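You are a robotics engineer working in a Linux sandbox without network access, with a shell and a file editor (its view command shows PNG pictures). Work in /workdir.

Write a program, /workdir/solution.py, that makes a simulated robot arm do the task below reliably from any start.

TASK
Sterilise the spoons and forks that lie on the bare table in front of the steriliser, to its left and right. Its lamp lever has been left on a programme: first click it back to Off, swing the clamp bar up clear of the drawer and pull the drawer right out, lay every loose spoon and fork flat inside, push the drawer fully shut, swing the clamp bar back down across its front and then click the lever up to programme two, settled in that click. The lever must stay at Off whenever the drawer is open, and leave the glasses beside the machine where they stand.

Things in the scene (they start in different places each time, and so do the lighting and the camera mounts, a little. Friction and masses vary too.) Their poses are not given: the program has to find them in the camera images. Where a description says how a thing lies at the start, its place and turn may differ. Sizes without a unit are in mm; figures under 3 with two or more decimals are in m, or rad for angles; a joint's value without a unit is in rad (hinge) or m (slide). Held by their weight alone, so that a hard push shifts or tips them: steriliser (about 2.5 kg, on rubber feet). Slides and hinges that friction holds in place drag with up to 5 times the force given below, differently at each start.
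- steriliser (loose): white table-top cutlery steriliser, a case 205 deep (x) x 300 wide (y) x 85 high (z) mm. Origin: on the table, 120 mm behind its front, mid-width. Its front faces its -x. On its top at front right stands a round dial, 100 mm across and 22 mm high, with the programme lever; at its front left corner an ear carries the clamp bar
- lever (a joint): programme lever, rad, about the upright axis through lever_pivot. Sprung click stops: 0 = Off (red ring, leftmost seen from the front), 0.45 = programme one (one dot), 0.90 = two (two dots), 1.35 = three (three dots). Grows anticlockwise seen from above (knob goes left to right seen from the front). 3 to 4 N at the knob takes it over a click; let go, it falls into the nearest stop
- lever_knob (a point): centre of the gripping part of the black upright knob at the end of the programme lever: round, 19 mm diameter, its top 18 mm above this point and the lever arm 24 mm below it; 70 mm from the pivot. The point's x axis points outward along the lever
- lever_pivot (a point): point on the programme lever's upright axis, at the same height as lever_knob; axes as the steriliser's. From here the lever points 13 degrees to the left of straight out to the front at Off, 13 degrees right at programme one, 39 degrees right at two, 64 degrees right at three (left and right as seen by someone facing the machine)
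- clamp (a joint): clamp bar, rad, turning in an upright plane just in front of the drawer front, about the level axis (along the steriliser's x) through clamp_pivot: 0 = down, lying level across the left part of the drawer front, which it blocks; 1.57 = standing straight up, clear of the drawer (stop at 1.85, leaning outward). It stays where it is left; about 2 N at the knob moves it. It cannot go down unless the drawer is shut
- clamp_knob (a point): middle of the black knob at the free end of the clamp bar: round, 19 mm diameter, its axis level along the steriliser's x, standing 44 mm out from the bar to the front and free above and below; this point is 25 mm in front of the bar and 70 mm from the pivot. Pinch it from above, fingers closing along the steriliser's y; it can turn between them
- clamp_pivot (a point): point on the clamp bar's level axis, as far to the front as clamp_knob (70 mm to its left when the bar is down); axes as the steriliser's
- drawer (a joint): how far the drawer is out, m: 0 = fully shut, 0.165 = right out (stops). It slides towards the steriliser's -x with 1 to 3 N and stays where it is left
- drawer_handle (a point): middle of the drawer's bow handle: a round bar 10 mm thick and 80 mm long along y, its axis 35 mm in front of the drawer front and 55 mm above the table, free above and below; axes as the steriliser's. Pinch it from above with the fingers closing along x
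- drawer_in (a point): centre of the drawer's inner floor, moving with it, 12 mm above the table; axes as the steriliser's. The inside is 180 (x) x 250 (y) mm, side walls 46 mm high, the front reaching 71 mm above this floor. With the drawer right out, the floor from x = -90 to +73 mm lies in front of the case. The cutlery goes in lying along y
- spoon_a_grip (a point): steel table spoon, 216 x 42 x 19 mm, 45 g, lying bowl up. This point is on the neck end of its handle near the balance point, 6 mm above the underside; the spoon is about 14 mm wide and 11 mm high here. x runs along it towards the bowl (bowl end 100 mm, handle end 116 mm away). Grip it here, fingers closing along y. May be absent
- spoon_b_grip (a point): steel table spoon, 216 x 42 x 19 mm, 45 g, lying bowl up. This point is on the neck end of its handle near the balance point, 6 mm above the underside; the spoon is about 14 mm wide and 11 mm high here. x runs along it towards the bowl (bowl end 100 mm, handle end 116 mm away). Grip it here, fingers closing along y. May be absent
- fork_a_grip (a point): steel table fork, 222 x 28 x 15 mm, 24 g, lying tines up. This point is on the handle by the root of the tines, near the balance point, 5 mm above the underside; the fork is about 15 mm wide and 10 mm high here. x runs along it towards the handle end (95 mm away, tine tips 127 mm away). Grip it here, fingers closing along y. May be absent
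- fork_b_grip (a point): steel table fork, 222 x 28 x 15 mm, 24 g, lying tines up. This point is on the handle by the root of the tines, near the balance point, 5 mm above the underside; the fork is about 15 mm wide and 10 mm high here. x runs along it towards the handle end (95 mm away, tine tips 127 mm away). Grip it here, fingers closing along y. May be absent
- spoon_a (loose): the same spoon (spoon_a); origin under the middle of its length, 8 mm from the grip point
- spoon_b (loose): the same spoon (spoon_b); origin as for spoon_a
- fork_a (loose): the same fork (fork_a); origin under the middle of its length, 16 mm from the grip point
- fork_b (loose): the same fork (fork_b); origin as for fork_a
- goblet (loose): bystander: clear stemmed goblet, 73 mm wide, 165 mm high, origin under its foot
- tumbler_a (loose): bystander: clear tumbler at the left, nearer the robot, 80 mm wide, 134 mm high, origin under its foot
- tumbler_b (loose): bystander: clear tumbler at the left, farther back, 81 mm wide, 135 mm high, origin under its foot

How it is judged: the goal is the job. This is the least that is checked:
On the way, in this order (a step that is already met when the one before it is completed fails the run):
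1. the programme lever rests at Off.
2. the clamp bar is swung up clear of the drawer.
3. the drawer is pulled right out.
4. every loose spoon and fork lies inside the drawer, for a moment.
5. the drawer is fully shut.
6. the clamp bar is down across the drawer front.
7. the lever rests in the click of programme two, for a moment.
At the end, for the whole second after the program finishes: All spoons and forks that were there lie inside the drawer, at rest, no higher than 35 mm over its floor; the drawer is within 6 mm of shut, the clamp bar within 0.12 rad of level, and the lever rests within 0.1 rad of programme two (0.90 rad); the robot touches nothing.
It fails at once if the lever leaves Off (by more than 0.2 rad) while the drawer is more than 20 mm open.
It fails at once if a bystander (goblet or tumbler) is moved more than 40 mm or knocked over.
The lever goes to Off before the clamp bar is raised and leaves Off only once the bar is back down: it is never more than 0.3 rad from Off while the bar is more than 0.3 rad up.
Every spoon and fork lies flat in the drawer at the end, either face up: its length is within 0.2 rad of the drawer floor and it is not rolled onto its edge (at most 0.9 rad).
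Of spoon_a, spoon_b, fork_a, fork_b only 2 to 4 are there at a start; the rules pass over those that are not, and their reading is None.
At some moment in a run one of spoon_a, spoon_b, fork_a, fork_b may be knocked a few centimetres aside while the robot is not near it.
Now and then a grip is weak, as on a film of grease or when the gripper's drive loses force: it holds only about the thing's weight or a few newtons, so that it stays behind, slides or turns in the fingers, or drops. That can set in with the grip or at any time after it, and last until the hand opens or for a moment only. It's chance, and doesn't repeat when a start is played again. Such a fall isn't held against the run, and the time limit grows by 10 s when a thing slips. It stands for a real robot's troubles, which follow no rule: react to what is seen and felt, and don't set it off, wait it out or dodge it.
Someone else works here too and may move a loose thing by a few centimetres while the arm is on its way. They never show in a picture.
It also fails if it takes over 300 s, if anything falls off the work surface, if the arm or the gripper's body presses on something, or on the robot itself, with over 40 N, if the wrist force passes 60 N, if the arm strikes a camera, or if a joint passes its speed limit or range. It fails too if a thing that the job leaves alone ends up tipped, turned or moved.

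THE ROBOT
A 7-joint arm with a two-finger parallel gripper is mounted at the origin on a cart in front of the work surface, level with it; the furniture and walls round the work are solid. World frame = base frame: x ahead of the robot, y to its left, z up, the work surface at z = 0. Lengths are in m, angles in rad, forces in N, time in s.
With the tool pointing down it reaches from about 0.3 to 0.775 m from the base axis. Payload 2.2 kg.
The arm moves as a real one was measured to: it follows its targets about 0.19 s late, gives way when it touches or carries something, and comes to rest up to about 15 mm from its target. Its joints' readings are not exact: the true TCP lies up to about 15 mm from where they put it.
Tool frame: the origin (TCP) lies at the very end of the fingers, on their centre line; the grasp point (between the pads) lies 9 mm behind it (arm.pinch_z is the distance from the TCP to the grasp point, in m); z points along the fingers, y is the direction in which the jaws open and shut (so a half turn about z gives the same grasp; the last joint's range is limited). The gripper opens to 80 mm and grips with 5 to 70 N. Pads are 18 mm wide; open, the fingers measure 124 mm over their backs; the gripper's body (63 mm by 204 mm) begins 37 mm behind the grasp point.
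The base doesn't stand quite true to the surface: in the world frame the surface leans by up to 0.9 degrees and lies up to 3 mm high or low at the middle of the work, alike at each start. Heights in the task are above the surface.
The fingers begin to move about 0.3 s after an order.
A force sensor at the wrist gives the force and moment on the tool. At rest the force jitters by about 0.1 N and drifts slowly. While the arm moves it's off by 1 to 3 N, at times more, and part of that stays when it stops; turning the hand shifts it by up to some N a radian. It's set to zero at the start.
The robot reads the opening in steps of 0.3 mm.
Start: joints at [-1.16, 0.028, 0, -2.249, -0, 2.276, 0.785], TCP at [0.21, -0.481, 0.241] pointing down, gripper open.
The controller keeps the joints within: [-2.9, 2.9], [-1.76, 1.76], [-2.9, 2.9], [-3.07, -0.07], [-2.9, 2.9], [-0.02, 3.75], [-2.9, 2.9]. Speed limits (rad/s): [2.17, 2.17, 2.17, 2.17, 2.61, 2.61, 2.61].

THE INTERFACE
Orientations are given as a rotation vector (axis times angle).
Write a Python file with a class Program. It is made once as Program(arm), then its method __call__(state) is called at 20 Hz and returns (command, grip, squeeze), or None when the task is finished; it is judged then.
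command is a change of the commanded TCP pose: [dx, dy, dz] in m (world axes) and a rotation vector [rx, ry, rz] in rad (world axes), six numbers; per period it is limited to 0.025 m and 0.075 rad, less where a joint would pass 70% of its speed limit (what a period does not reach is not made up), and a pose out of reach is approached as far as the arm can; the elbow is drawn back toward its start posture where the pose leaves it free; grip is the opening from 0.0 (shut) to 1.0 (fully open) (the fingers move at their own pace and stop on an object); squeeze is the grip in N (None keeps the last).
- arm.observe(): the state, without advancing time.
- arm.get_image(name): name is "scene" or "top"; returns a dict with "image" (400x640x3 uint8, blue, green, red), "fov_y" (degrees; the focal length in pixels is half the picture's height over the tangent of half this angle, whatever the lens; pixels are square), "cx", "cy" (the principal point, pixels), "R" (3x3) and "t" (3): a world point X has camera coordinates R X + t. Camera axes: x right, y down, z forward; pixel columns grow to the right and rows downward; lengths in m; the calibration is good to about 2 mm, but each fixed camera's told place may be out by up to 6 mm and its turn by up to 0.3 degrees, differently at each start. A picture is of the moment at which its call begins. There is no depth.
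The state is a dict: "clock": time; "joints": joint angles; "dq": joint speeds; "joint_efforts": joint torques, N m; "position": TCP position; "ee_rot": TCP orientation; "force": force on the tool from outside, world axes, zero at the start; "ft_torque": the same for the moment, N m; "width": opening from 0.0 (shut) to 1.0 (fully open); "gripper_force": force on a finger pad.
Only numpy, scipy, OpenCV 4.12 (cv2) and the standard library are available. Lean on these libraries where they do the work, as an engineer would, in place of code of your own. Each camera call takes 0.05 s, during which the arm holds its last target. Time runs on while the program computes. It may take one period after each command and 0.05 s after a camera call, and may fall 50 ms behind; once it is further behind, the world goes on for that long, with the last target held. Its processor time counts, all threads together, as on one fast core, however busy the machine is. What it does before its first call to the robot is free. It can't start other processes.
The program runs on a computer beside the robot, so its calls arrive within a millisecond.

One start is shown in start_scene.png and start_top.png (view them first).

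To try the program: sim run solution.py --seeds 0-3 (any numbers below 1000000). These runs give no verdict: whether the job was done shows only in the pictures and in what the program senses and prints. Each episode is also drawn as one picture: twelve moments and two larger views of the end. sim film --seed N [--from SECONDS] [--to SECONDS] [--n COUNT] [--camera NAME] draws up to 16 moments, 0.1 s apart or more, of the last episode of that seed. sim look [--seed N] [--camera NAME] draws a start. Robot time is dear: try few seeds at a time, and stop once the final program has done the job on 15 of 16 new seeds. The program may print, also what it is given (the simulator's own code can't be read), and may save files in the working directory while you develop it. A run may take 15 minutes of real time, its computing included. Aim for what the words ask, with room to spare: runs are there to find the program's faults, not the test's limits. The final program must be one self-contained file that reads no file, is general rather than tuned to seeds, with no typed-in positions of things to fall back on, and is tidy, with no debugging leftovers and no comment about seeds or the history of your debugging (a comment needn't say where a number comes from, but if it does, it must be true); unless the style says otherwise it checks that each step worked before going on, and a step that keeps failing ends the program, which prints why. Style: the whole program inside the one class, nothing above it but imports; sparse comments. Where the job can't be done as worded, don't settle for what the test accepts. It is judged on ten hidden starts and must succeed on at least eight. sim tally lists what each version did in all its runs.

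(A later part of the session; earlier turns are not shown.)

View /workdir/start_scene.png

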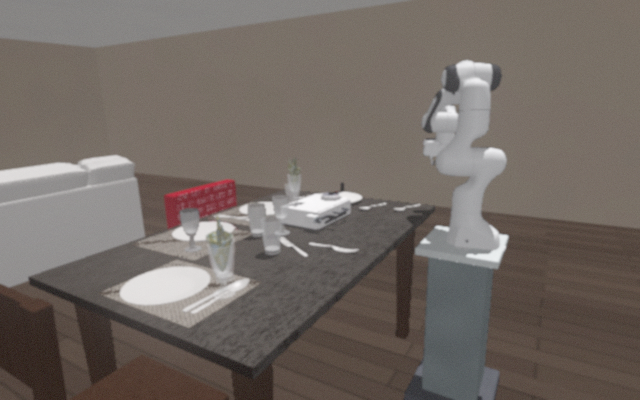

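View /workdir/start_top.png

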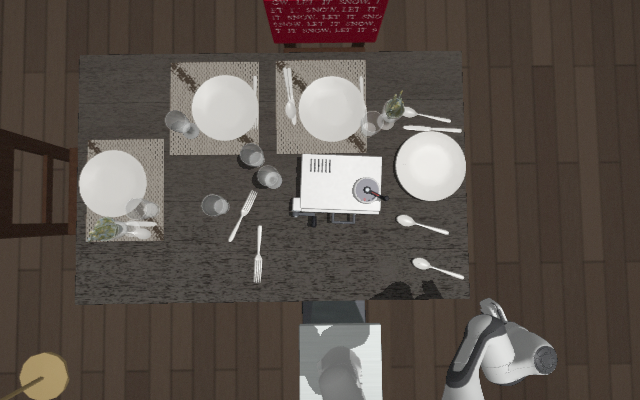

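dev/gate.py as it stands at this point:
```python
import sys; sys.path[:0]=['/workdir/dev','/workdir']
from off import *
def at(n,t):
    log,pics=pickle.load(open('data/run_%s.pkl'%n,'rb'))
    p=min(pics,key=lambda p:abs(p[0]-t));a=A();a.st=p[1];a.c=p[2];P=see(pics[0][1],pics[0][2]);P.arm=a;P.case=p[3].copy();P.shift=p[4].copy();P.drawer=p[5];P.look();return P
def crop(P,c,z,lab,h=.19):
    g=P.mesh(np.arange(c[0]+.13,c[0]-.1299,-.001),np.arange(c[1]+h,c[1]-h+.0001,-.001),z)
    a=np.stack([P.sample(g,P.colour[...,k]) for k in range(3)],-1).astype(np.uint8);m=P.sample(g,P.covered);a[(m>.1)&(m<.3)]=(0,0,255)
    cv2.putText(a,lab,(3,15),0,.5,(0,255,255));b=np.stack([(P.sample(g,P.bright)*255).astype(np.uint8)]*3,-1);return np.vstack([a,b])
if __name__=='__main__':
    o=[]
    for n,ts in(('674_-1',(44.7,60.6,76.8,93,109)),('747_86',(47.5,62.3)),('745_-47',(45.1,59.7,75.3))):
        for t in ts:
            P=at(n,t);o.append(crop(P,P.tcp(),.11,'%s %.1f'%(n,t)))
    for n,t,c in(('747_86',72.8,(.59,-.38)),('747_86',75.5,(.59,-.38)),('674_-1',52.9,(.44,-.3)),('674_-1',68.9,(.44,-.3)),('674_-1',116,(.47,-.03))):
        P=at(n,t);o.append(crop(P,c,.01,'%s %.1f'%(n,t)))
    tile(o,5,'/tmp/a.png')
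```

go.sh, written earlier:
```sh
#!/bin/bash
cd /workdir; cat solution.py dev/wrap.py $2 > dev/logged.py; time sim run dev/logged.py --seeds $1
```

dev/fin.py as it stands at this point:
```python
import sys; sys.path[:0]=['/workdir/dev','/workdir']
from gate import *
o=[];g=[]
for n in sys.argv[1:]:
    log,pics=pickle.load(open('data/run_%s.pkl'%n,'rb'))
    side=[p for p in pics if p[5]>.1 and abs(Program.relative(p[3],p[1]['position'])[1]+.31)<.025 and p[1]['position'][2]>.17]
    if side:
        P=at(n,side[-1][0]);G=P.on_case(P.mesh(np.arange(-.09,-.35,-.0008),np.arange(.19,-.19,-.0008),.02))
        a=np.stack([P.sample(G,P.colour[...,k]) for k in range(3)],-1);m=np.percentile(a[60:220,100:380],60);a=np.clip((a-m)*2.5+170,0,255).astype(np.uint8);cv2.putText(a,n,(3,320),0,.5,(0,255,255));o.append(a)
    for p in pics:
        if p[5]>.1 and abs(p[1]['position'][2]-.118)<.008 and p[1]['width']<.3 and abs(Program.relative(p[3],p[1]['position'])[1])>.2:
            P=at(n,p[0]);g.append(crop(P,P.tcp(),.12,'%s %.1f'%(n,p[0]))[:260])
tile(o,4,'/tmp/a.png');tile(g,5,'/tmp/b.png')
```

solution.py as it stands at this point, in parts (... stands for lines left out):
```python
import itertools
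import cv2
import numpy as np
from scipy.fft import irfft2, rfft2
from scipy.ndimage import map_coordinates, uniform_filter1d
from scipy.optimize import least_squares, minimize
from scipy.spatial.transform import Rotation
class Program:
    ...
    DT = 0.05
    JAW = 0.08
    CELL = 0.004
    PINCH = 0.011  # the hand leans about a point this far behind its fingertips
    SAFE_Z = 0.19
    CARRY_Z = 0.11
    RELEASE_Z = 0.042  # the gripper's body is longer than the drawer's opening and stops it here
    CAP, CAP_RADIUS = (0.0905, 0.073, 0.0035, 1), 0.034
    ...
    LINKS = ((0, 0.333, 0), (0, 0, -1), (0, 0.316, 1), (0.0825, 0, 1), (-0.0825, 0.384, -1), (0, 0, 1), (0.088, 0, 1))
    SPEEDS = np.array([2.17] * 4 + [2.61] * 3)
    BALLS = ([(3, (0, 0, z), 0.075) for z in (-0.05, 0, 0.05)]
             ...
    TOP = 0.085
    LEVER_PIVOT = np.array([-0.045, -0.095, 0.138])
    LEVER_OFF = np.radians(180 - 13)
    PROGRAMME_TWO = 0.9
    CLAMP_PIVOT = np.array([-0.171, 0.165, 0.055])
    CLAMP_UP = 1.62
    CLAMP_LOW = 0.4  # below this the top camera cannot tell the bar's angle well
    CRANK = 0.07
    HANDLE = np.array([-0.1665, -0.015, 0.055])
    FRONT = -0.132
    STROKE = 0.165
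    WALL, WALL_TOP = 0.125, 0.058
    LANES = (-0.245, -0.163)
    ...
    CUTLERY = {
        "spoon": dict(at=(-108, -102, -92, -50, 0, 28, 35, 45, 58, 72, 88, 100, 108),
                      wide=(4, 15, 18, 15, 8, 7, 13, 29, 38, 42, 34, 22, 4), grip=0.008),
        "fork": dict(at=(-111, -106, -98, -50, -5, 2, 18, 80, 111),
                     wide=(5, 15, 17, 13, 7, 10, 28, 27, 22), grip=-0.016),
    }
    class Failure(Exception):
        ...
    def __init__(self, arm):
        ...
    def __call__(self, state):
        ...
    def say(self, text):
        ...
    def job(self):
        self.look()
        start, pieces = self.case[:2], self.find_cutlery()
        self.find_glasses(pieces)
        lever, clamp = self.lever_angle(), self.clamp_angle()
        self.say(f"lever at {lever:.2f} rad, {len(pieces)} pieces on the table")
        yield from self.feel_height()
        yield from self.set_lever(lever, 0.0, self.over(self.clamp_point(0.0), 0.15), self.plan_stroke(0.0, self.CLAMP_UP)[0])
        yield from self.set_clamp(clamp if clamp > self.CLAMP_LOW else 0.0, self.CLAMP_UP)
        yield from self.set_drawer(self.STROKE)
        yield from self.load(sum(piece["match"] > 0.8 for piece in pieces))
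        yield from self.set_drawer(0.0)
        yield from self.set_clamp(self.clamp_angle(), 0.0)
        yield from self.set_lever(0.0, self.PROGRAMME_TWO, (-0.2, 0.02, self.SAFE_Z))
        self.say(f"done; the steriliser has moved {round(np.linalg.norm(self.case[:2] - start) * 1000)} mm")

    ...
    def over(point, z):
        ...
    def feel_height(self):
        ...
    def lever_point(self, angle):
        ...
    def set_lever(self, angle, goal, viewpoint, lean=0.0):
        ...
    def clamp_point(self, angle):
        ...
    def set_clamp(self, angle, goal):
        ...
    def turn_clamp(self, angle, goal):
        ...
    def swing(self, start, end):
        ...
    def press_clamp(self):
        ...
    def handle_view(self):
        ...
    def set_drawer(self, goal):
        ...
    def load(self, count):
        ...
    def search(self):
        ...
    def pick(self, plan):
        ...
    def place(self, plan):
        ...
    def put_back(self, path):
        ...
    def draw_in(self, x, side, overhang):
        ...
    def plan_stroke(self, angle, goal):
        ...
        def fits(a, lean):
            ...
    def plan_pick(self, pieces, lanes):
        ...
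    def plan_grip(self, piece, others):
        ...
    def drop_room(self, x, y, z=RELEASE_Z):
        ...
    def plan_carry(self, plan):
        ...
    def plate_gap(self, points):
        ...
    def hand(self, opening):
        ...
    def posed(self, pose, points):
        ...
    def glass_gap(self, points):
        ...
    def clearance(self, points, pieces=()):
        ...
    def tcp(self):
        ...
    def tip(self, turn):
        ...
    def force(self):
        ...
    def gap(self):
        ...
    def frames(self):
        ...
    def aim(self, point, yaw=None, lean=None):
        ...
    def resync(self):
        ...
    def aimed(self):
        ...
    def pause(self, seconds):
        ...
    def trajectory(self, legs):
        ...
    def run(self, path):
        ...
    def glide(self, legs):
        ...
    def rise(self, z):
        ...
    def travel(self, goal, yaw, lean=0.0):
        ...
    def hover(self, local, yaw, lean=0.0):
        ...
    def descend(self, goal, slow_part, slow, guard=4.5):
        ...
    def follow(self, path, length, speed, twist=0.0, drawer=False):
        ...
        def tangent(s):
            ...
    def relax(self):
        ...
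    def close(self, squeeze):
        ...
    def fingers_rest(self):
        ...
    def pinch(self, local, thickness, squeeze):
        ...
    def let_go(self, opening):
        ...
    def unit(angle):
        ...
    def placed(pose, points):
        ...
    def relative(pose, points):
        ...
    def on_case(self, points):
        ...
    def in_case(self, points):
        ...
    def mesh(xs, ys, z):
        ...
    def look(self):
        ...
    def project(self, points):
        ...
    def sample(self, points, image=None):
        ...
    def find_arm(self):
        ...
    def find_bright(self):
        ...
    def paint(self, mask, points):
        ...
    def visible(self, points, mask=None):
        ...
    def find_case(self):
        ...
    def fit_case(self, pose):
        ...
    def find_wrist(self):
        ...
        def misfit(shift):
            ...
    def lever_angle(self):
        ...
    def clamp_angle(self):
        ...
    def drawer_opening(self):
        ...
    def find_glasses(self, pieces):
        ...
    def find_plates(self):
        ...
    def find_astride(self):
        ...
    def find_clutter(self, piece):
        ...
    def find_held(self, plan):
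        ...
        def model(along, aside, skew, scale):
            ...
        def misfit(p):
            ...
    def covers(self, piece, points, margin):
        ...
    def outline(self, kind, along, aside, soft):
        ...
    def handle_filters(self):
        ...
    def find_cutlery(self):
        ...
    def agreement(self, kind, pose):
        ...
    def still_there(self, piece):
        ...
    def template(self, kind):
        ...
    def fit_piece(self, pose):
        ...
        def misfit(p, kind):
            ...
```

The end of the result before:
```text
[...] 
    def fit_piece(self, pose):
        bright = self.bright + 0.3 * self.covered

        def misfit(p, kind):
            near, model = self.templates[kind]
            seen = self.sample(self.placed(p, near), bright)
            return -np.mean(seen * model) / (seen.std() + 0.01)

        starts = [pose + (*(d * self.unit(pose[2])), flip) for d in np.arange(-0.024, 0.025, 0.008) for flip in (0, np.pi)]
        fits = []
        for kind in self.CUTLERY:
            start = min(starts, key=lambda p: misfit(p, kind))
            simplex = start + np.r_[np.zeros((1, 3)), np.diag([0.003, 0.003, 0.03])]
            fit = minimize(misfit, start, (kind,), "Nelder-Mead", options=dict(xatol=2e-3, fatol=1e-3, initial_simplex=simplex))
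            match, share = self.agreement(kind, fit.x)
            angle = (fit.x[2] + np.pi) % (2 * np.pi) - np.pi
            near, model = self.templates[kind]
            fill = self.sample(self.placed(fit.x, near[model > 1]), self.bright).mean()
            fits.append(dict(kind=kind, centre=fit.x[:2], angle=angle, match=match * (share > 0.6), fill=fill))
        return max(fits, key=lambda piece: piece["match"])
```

```bash
cd /workdir; python3 - <<'E'
s=open('solution.py').read()
s=s.replace("self.set_clamp(self.clamp_angle(), 0.0)","self.set_clamp(max(self.clamp_angle(), 1.3), 0.0)")
open('solution.py','w').write(s)
E
cat > dev/inj.py <<'E'


_L = Program
class Program(_L):
    force_open = None
    fired = ()
    where = ''
    def once(s, k):
        if k in s.fired: return False
        s.fired += (k,); s.say('INJECT ' + k); return True
    def place(s, plan):
        s.where = 'place'; r = yield from super().place(plan); s.where = ''; s.force_open = None; return r
    def swing(s, a, b):
        s.where = 'up' if b > a else 'down'; r = yield from super().swing(a, b); s.where = ''; s.force_open = None; return r
    def follow(s, *a, **k):
        s.where = 'drawer' if k.get('drawer') else 'lever'; yield from super().follow(*a, **k); s.where = ''; s.force_open = None
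    def plan_pick(s, *a):
        p = super().plan_pick(*a)
        if s.name.startswith('724') and s.once('offset'):
            p['spot'] = p['spot'] - 0.025 * s.unit(p['piece']['angle'])
        return p
    def __call__(s, st):
        r = super().__call__(st)
        if r is None: return r
        x, y, z = s.in_case(s.aimed()); n = s.name[:3]
        if s.where == 'place':
            if n == '639' and z > .1 and abs(y) < .12 and s.once('wall'): s.force_open = 4
            if n == '674' and z > .1 and abs(y) < .2 and s.once('wall-out'): s.force_open = 4
            if n == '724' and s.loaded == 1 and z > .09 and s.once('table'): s.force_open = 4
        if n == '664':
            if s.where == 'up' and z > .055 and s.once('clamp-up'): s.force_open = 14
            if s.where == 'down' and z < .075 and s.once('clamp-down'): s.force_open = 14
            if s.where == 'drawer' and x < -.22 and s.once('drawer'): s.force_open = 6
        if s.force_open:
            s.force_open -= 1
            return r[0], 0.35, r[2]
        return r
E
dev/go.sh 0,5,7,8 dev/inj.py 2>&1
```

```text
seed 0: ran (103.15 s, 1.0 s of it while the program computed)
  peaks (forces smoothed over 0.04 s; joint_speed as a share of its limit): {'wrist_N': 16.47, 'joint_speed': 0.62}; upsets: ['spoon_a knocked at 52.8 s']
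  printed:
    [  0.0 s] lever at 0.91 rad, 2 pieces on the table
    [ 13.8 s] lever at 0.01 rad
    [ 29.9 s] clamp bar at 1.58 rad
    [ 36.8 s] drawer 166 mm out
    [ 45.9 s] INJECT wall
    [ 46.7 s] the piece has slipped out by the drawer
    [ 61.5 s] spoon let go with the fingertips 44 mm above the table
    [ 71.7 s] drawer 1 mm out
    [ 92.7 s] clamp knob felt 0 mm above level
    [101.8 s] lever at 0.91 rad
    [101.8 s] done; the steriliser has moved 0 mm
    log 639_-6 wall 249 looks 17 17
seed 5: ran (141.15 s, 1.45 s of it while the program computed)
  peaks (forces smoothed over 0.04 s; joint_speed as a share of its limit): {'wrist_N': 15.94, 'joint_speed': 0.64}; upsets: ['fork_b knocked at 61.9 s']
  printed:
    [  0.0 s] lever at 0.43 rad, 2 pieces on the table
    [ 13.7 s] lever at -0.01 rad
    [ 16.7 s] INJECT clamp-up
    [ 21.7 s] clamp bar at 0.22 rad
    [ 29.5 s] clamp knob felt 0 mm above level
    [ 47.4 s] clamp bar at 1.62 rad
    [ 50.7 s] INJECT drawer
    [ 52.9 s] drawer 66 mm out
    [ 59.5 s] drawer 164 mm out
    [ 72.6 s] fork let go with the fingertips 44 mm above the table
    [ 89.0 s] fork let go with the fingertips 44 mm above the table
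    [ 99.5 s] drawer 0 mm out
    [112.3 s] INJECT clamp-down
    [117.2 s] clamp bar at 0.54 rad
    [130.6 s] clamp knob felt 0 mm above level
    [139.8 s] lever at 0.89 rad
    [139.8 s] done; the steriliser has moved 1 mm
    log 664_102 wall 333 looks 23 28
seed 7: ran (115.36 s, 1.61 s of it while the program computed)
  peaks (forces smoothed over 0.04 s; joint_speed as a share of its limit): {'wrist_N': 18.74, 'joint_speed': 0.61}; upsets: ['fork_a knocked at 33.3 s']
  printed:
    [  0.0 s] lever at 0.89 rad, 3 pieces on the table
    [ 14.7 s] lever at 0.00 rad
    [ 30.5 s] clamp bar at 1.62 rad
    [ 38.3 s] drawer 165 mm out
    [ 46.4 s] INJECT wall-out
    [ 47.6 s] the piece has slipped out by the drawer
    [ 61.6 s] fork let go with the fingertips 44 mm above the table
    [ 74.3 s] spoon let go with the fingertips 44 mm above the table
    [ 84.5 s] drawer 1 mm out
    [104.9 s] clamp knob felt 0 mm above level
    [114.0 s] lever at 0.89 rad
    [114.0 s] done; the steriliser has moved 1 mm
    log 674_61 wall 334 looks 20 30
seed 8: ran (107.66 s, 0.96 s of it while the program computed)
  peaks (forces smoothed over 0.04 s; joint_speed as a share of its limit): {'wrist_N': 17.84, 'joint_speed': 0.63}; upsets: ['fork_a knocked at 17.2 s', 'spoon_a was moved 16 mm at 38.8 s']
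  printed:
    [  0.0 s] lever at 0.45 rad, 2 pieces on the table
    [ 13.5 s] lever at 0.00 rad
    [ 29.8 s] clamp bar at 1.60 rad
    [ 37.1 s] drawer 165 mm out
    [ 37.1 s] INJECT offset
    [ 47.3 s] INJECT table
    [ 49.6 s] spoon lost with the fingertips 43 mm above the table
    [ 66.3 s] fork let go with the fingertips 44 mm above the table
    [ 76.8 s] drawer 0 mm out
    [ 97.3 s] clamp knob felt 0 mm above level
    [106.3 s] lever at 0.89 rad
    [106.3 s] done; the steriliser has moved 0 mm
    log 724_-26 wall 281 looks 17 32
seed 0 drawn, picture: /workdir/pics/film_30_0.png
seed 5 drawn, picture: /workdir/pics/film_30_5.png
seed 7 drawn, picture: /workdir/pics/film_30_7.png
seed 8 drawn, picture: /workdir/pics/film_30_8.png
4 run

real	5m56.810s
user	0m0.030s
sys	0m0.013s
```

```bash
cd /workdir; cat > dev/fin.py <<'E'
import sys; sys.path[:0]=['/workdir/dev','/workdir']
from gate import *
o=[]
for n in sys.argv[1:]:
    log,pics=pickle.load(open('data/run_%s.pkl'%n,'rb'))
    v=[p for p in pics if p[5]>.15 and Program.relative(p[3],p[1]['position'])[0]<-.31 and abs(Program.relative(p[3],p[1]['position'])[1])<.05]
    for p in v[:-1]:
        P=at(n,p[0]);G=P.on_case(P.mesh(np.arange(-.06,-.38,-.0012),np.arange(.29,-.29,-.0012),.02))
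        a=np.stack([P.sample(G,P.colour[...,k]) for k in range(3)],-1);a=(255*(a/235).clip(0,1)**2).astype(np.uint8);cv2.putText(a,'%s %.1f'%(n,p[0]),(3,260),0,.5,(0,255,255));o.append(a)
tile(o,4,'/tmp/a.png')
E
python3 dev/fin.py 639_-6 664_102 674_61 724_-26
```

View /tmp/a.png

```text
Traceback (most recent call last):
  File "/workdir/dev/fin.py", line 8, in <module>
    P=at(n,p[0]);G=P.on_case(P.mesh(np.arange(-.06,-.38,-.0012),np.arange(.29,-.29,-.0012),.02))
  File "/workdir/dev/gate.py", line 5, in at
    p=min(pics,key=lambda p:abs(p[0]-t));a=A();a.st=p[1];a.c=p[2];P=see(pics[0][1],pics[0][2]);P.arm=a;P.case=p[3].copy();P.shift=p[4].copy();P.drawer=p[5];P.look();return P
                                                                    ~~~^^^^^^^^^^^^^^^^^^^^^^^
  File "/workdir/dev/off.py", line 11, in see
    P.arm=a;P.look();return P
            ~~~~~~^^
  File "/workdir/solution.py", line 717, in look
    self.resync()
    ~~~~~~~~~~~^^
  File "/workdir/solution.py", line 537, in resync
    if np.abs(self.state["dq"]).max() < 0.08 and np.linalg.norm(self.state["position"] - self.target) > 0.022:
                                                                                         ^^^^^^^^^^^
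AttributeError: 'Program' object has no attribute 'target'
```

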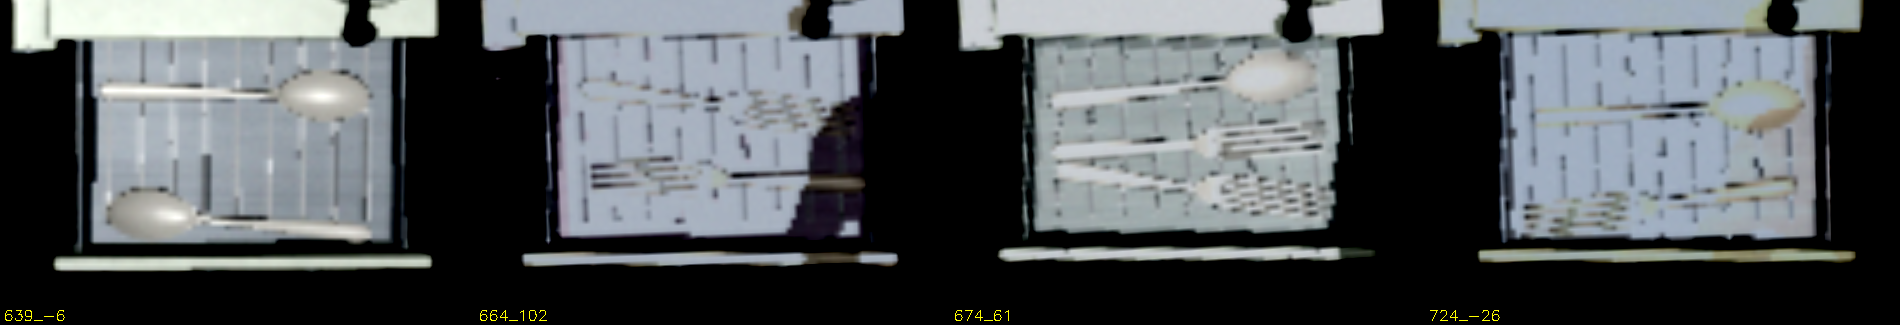

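```bash
cd /workdir; sed -i 's/^class A:/Program.resync=lambda s:None\nclass A:/' dev/off.py; python3 dev/fin.py 639_-6 664_102 674_61 724_-26
```

View /tmp/a.png

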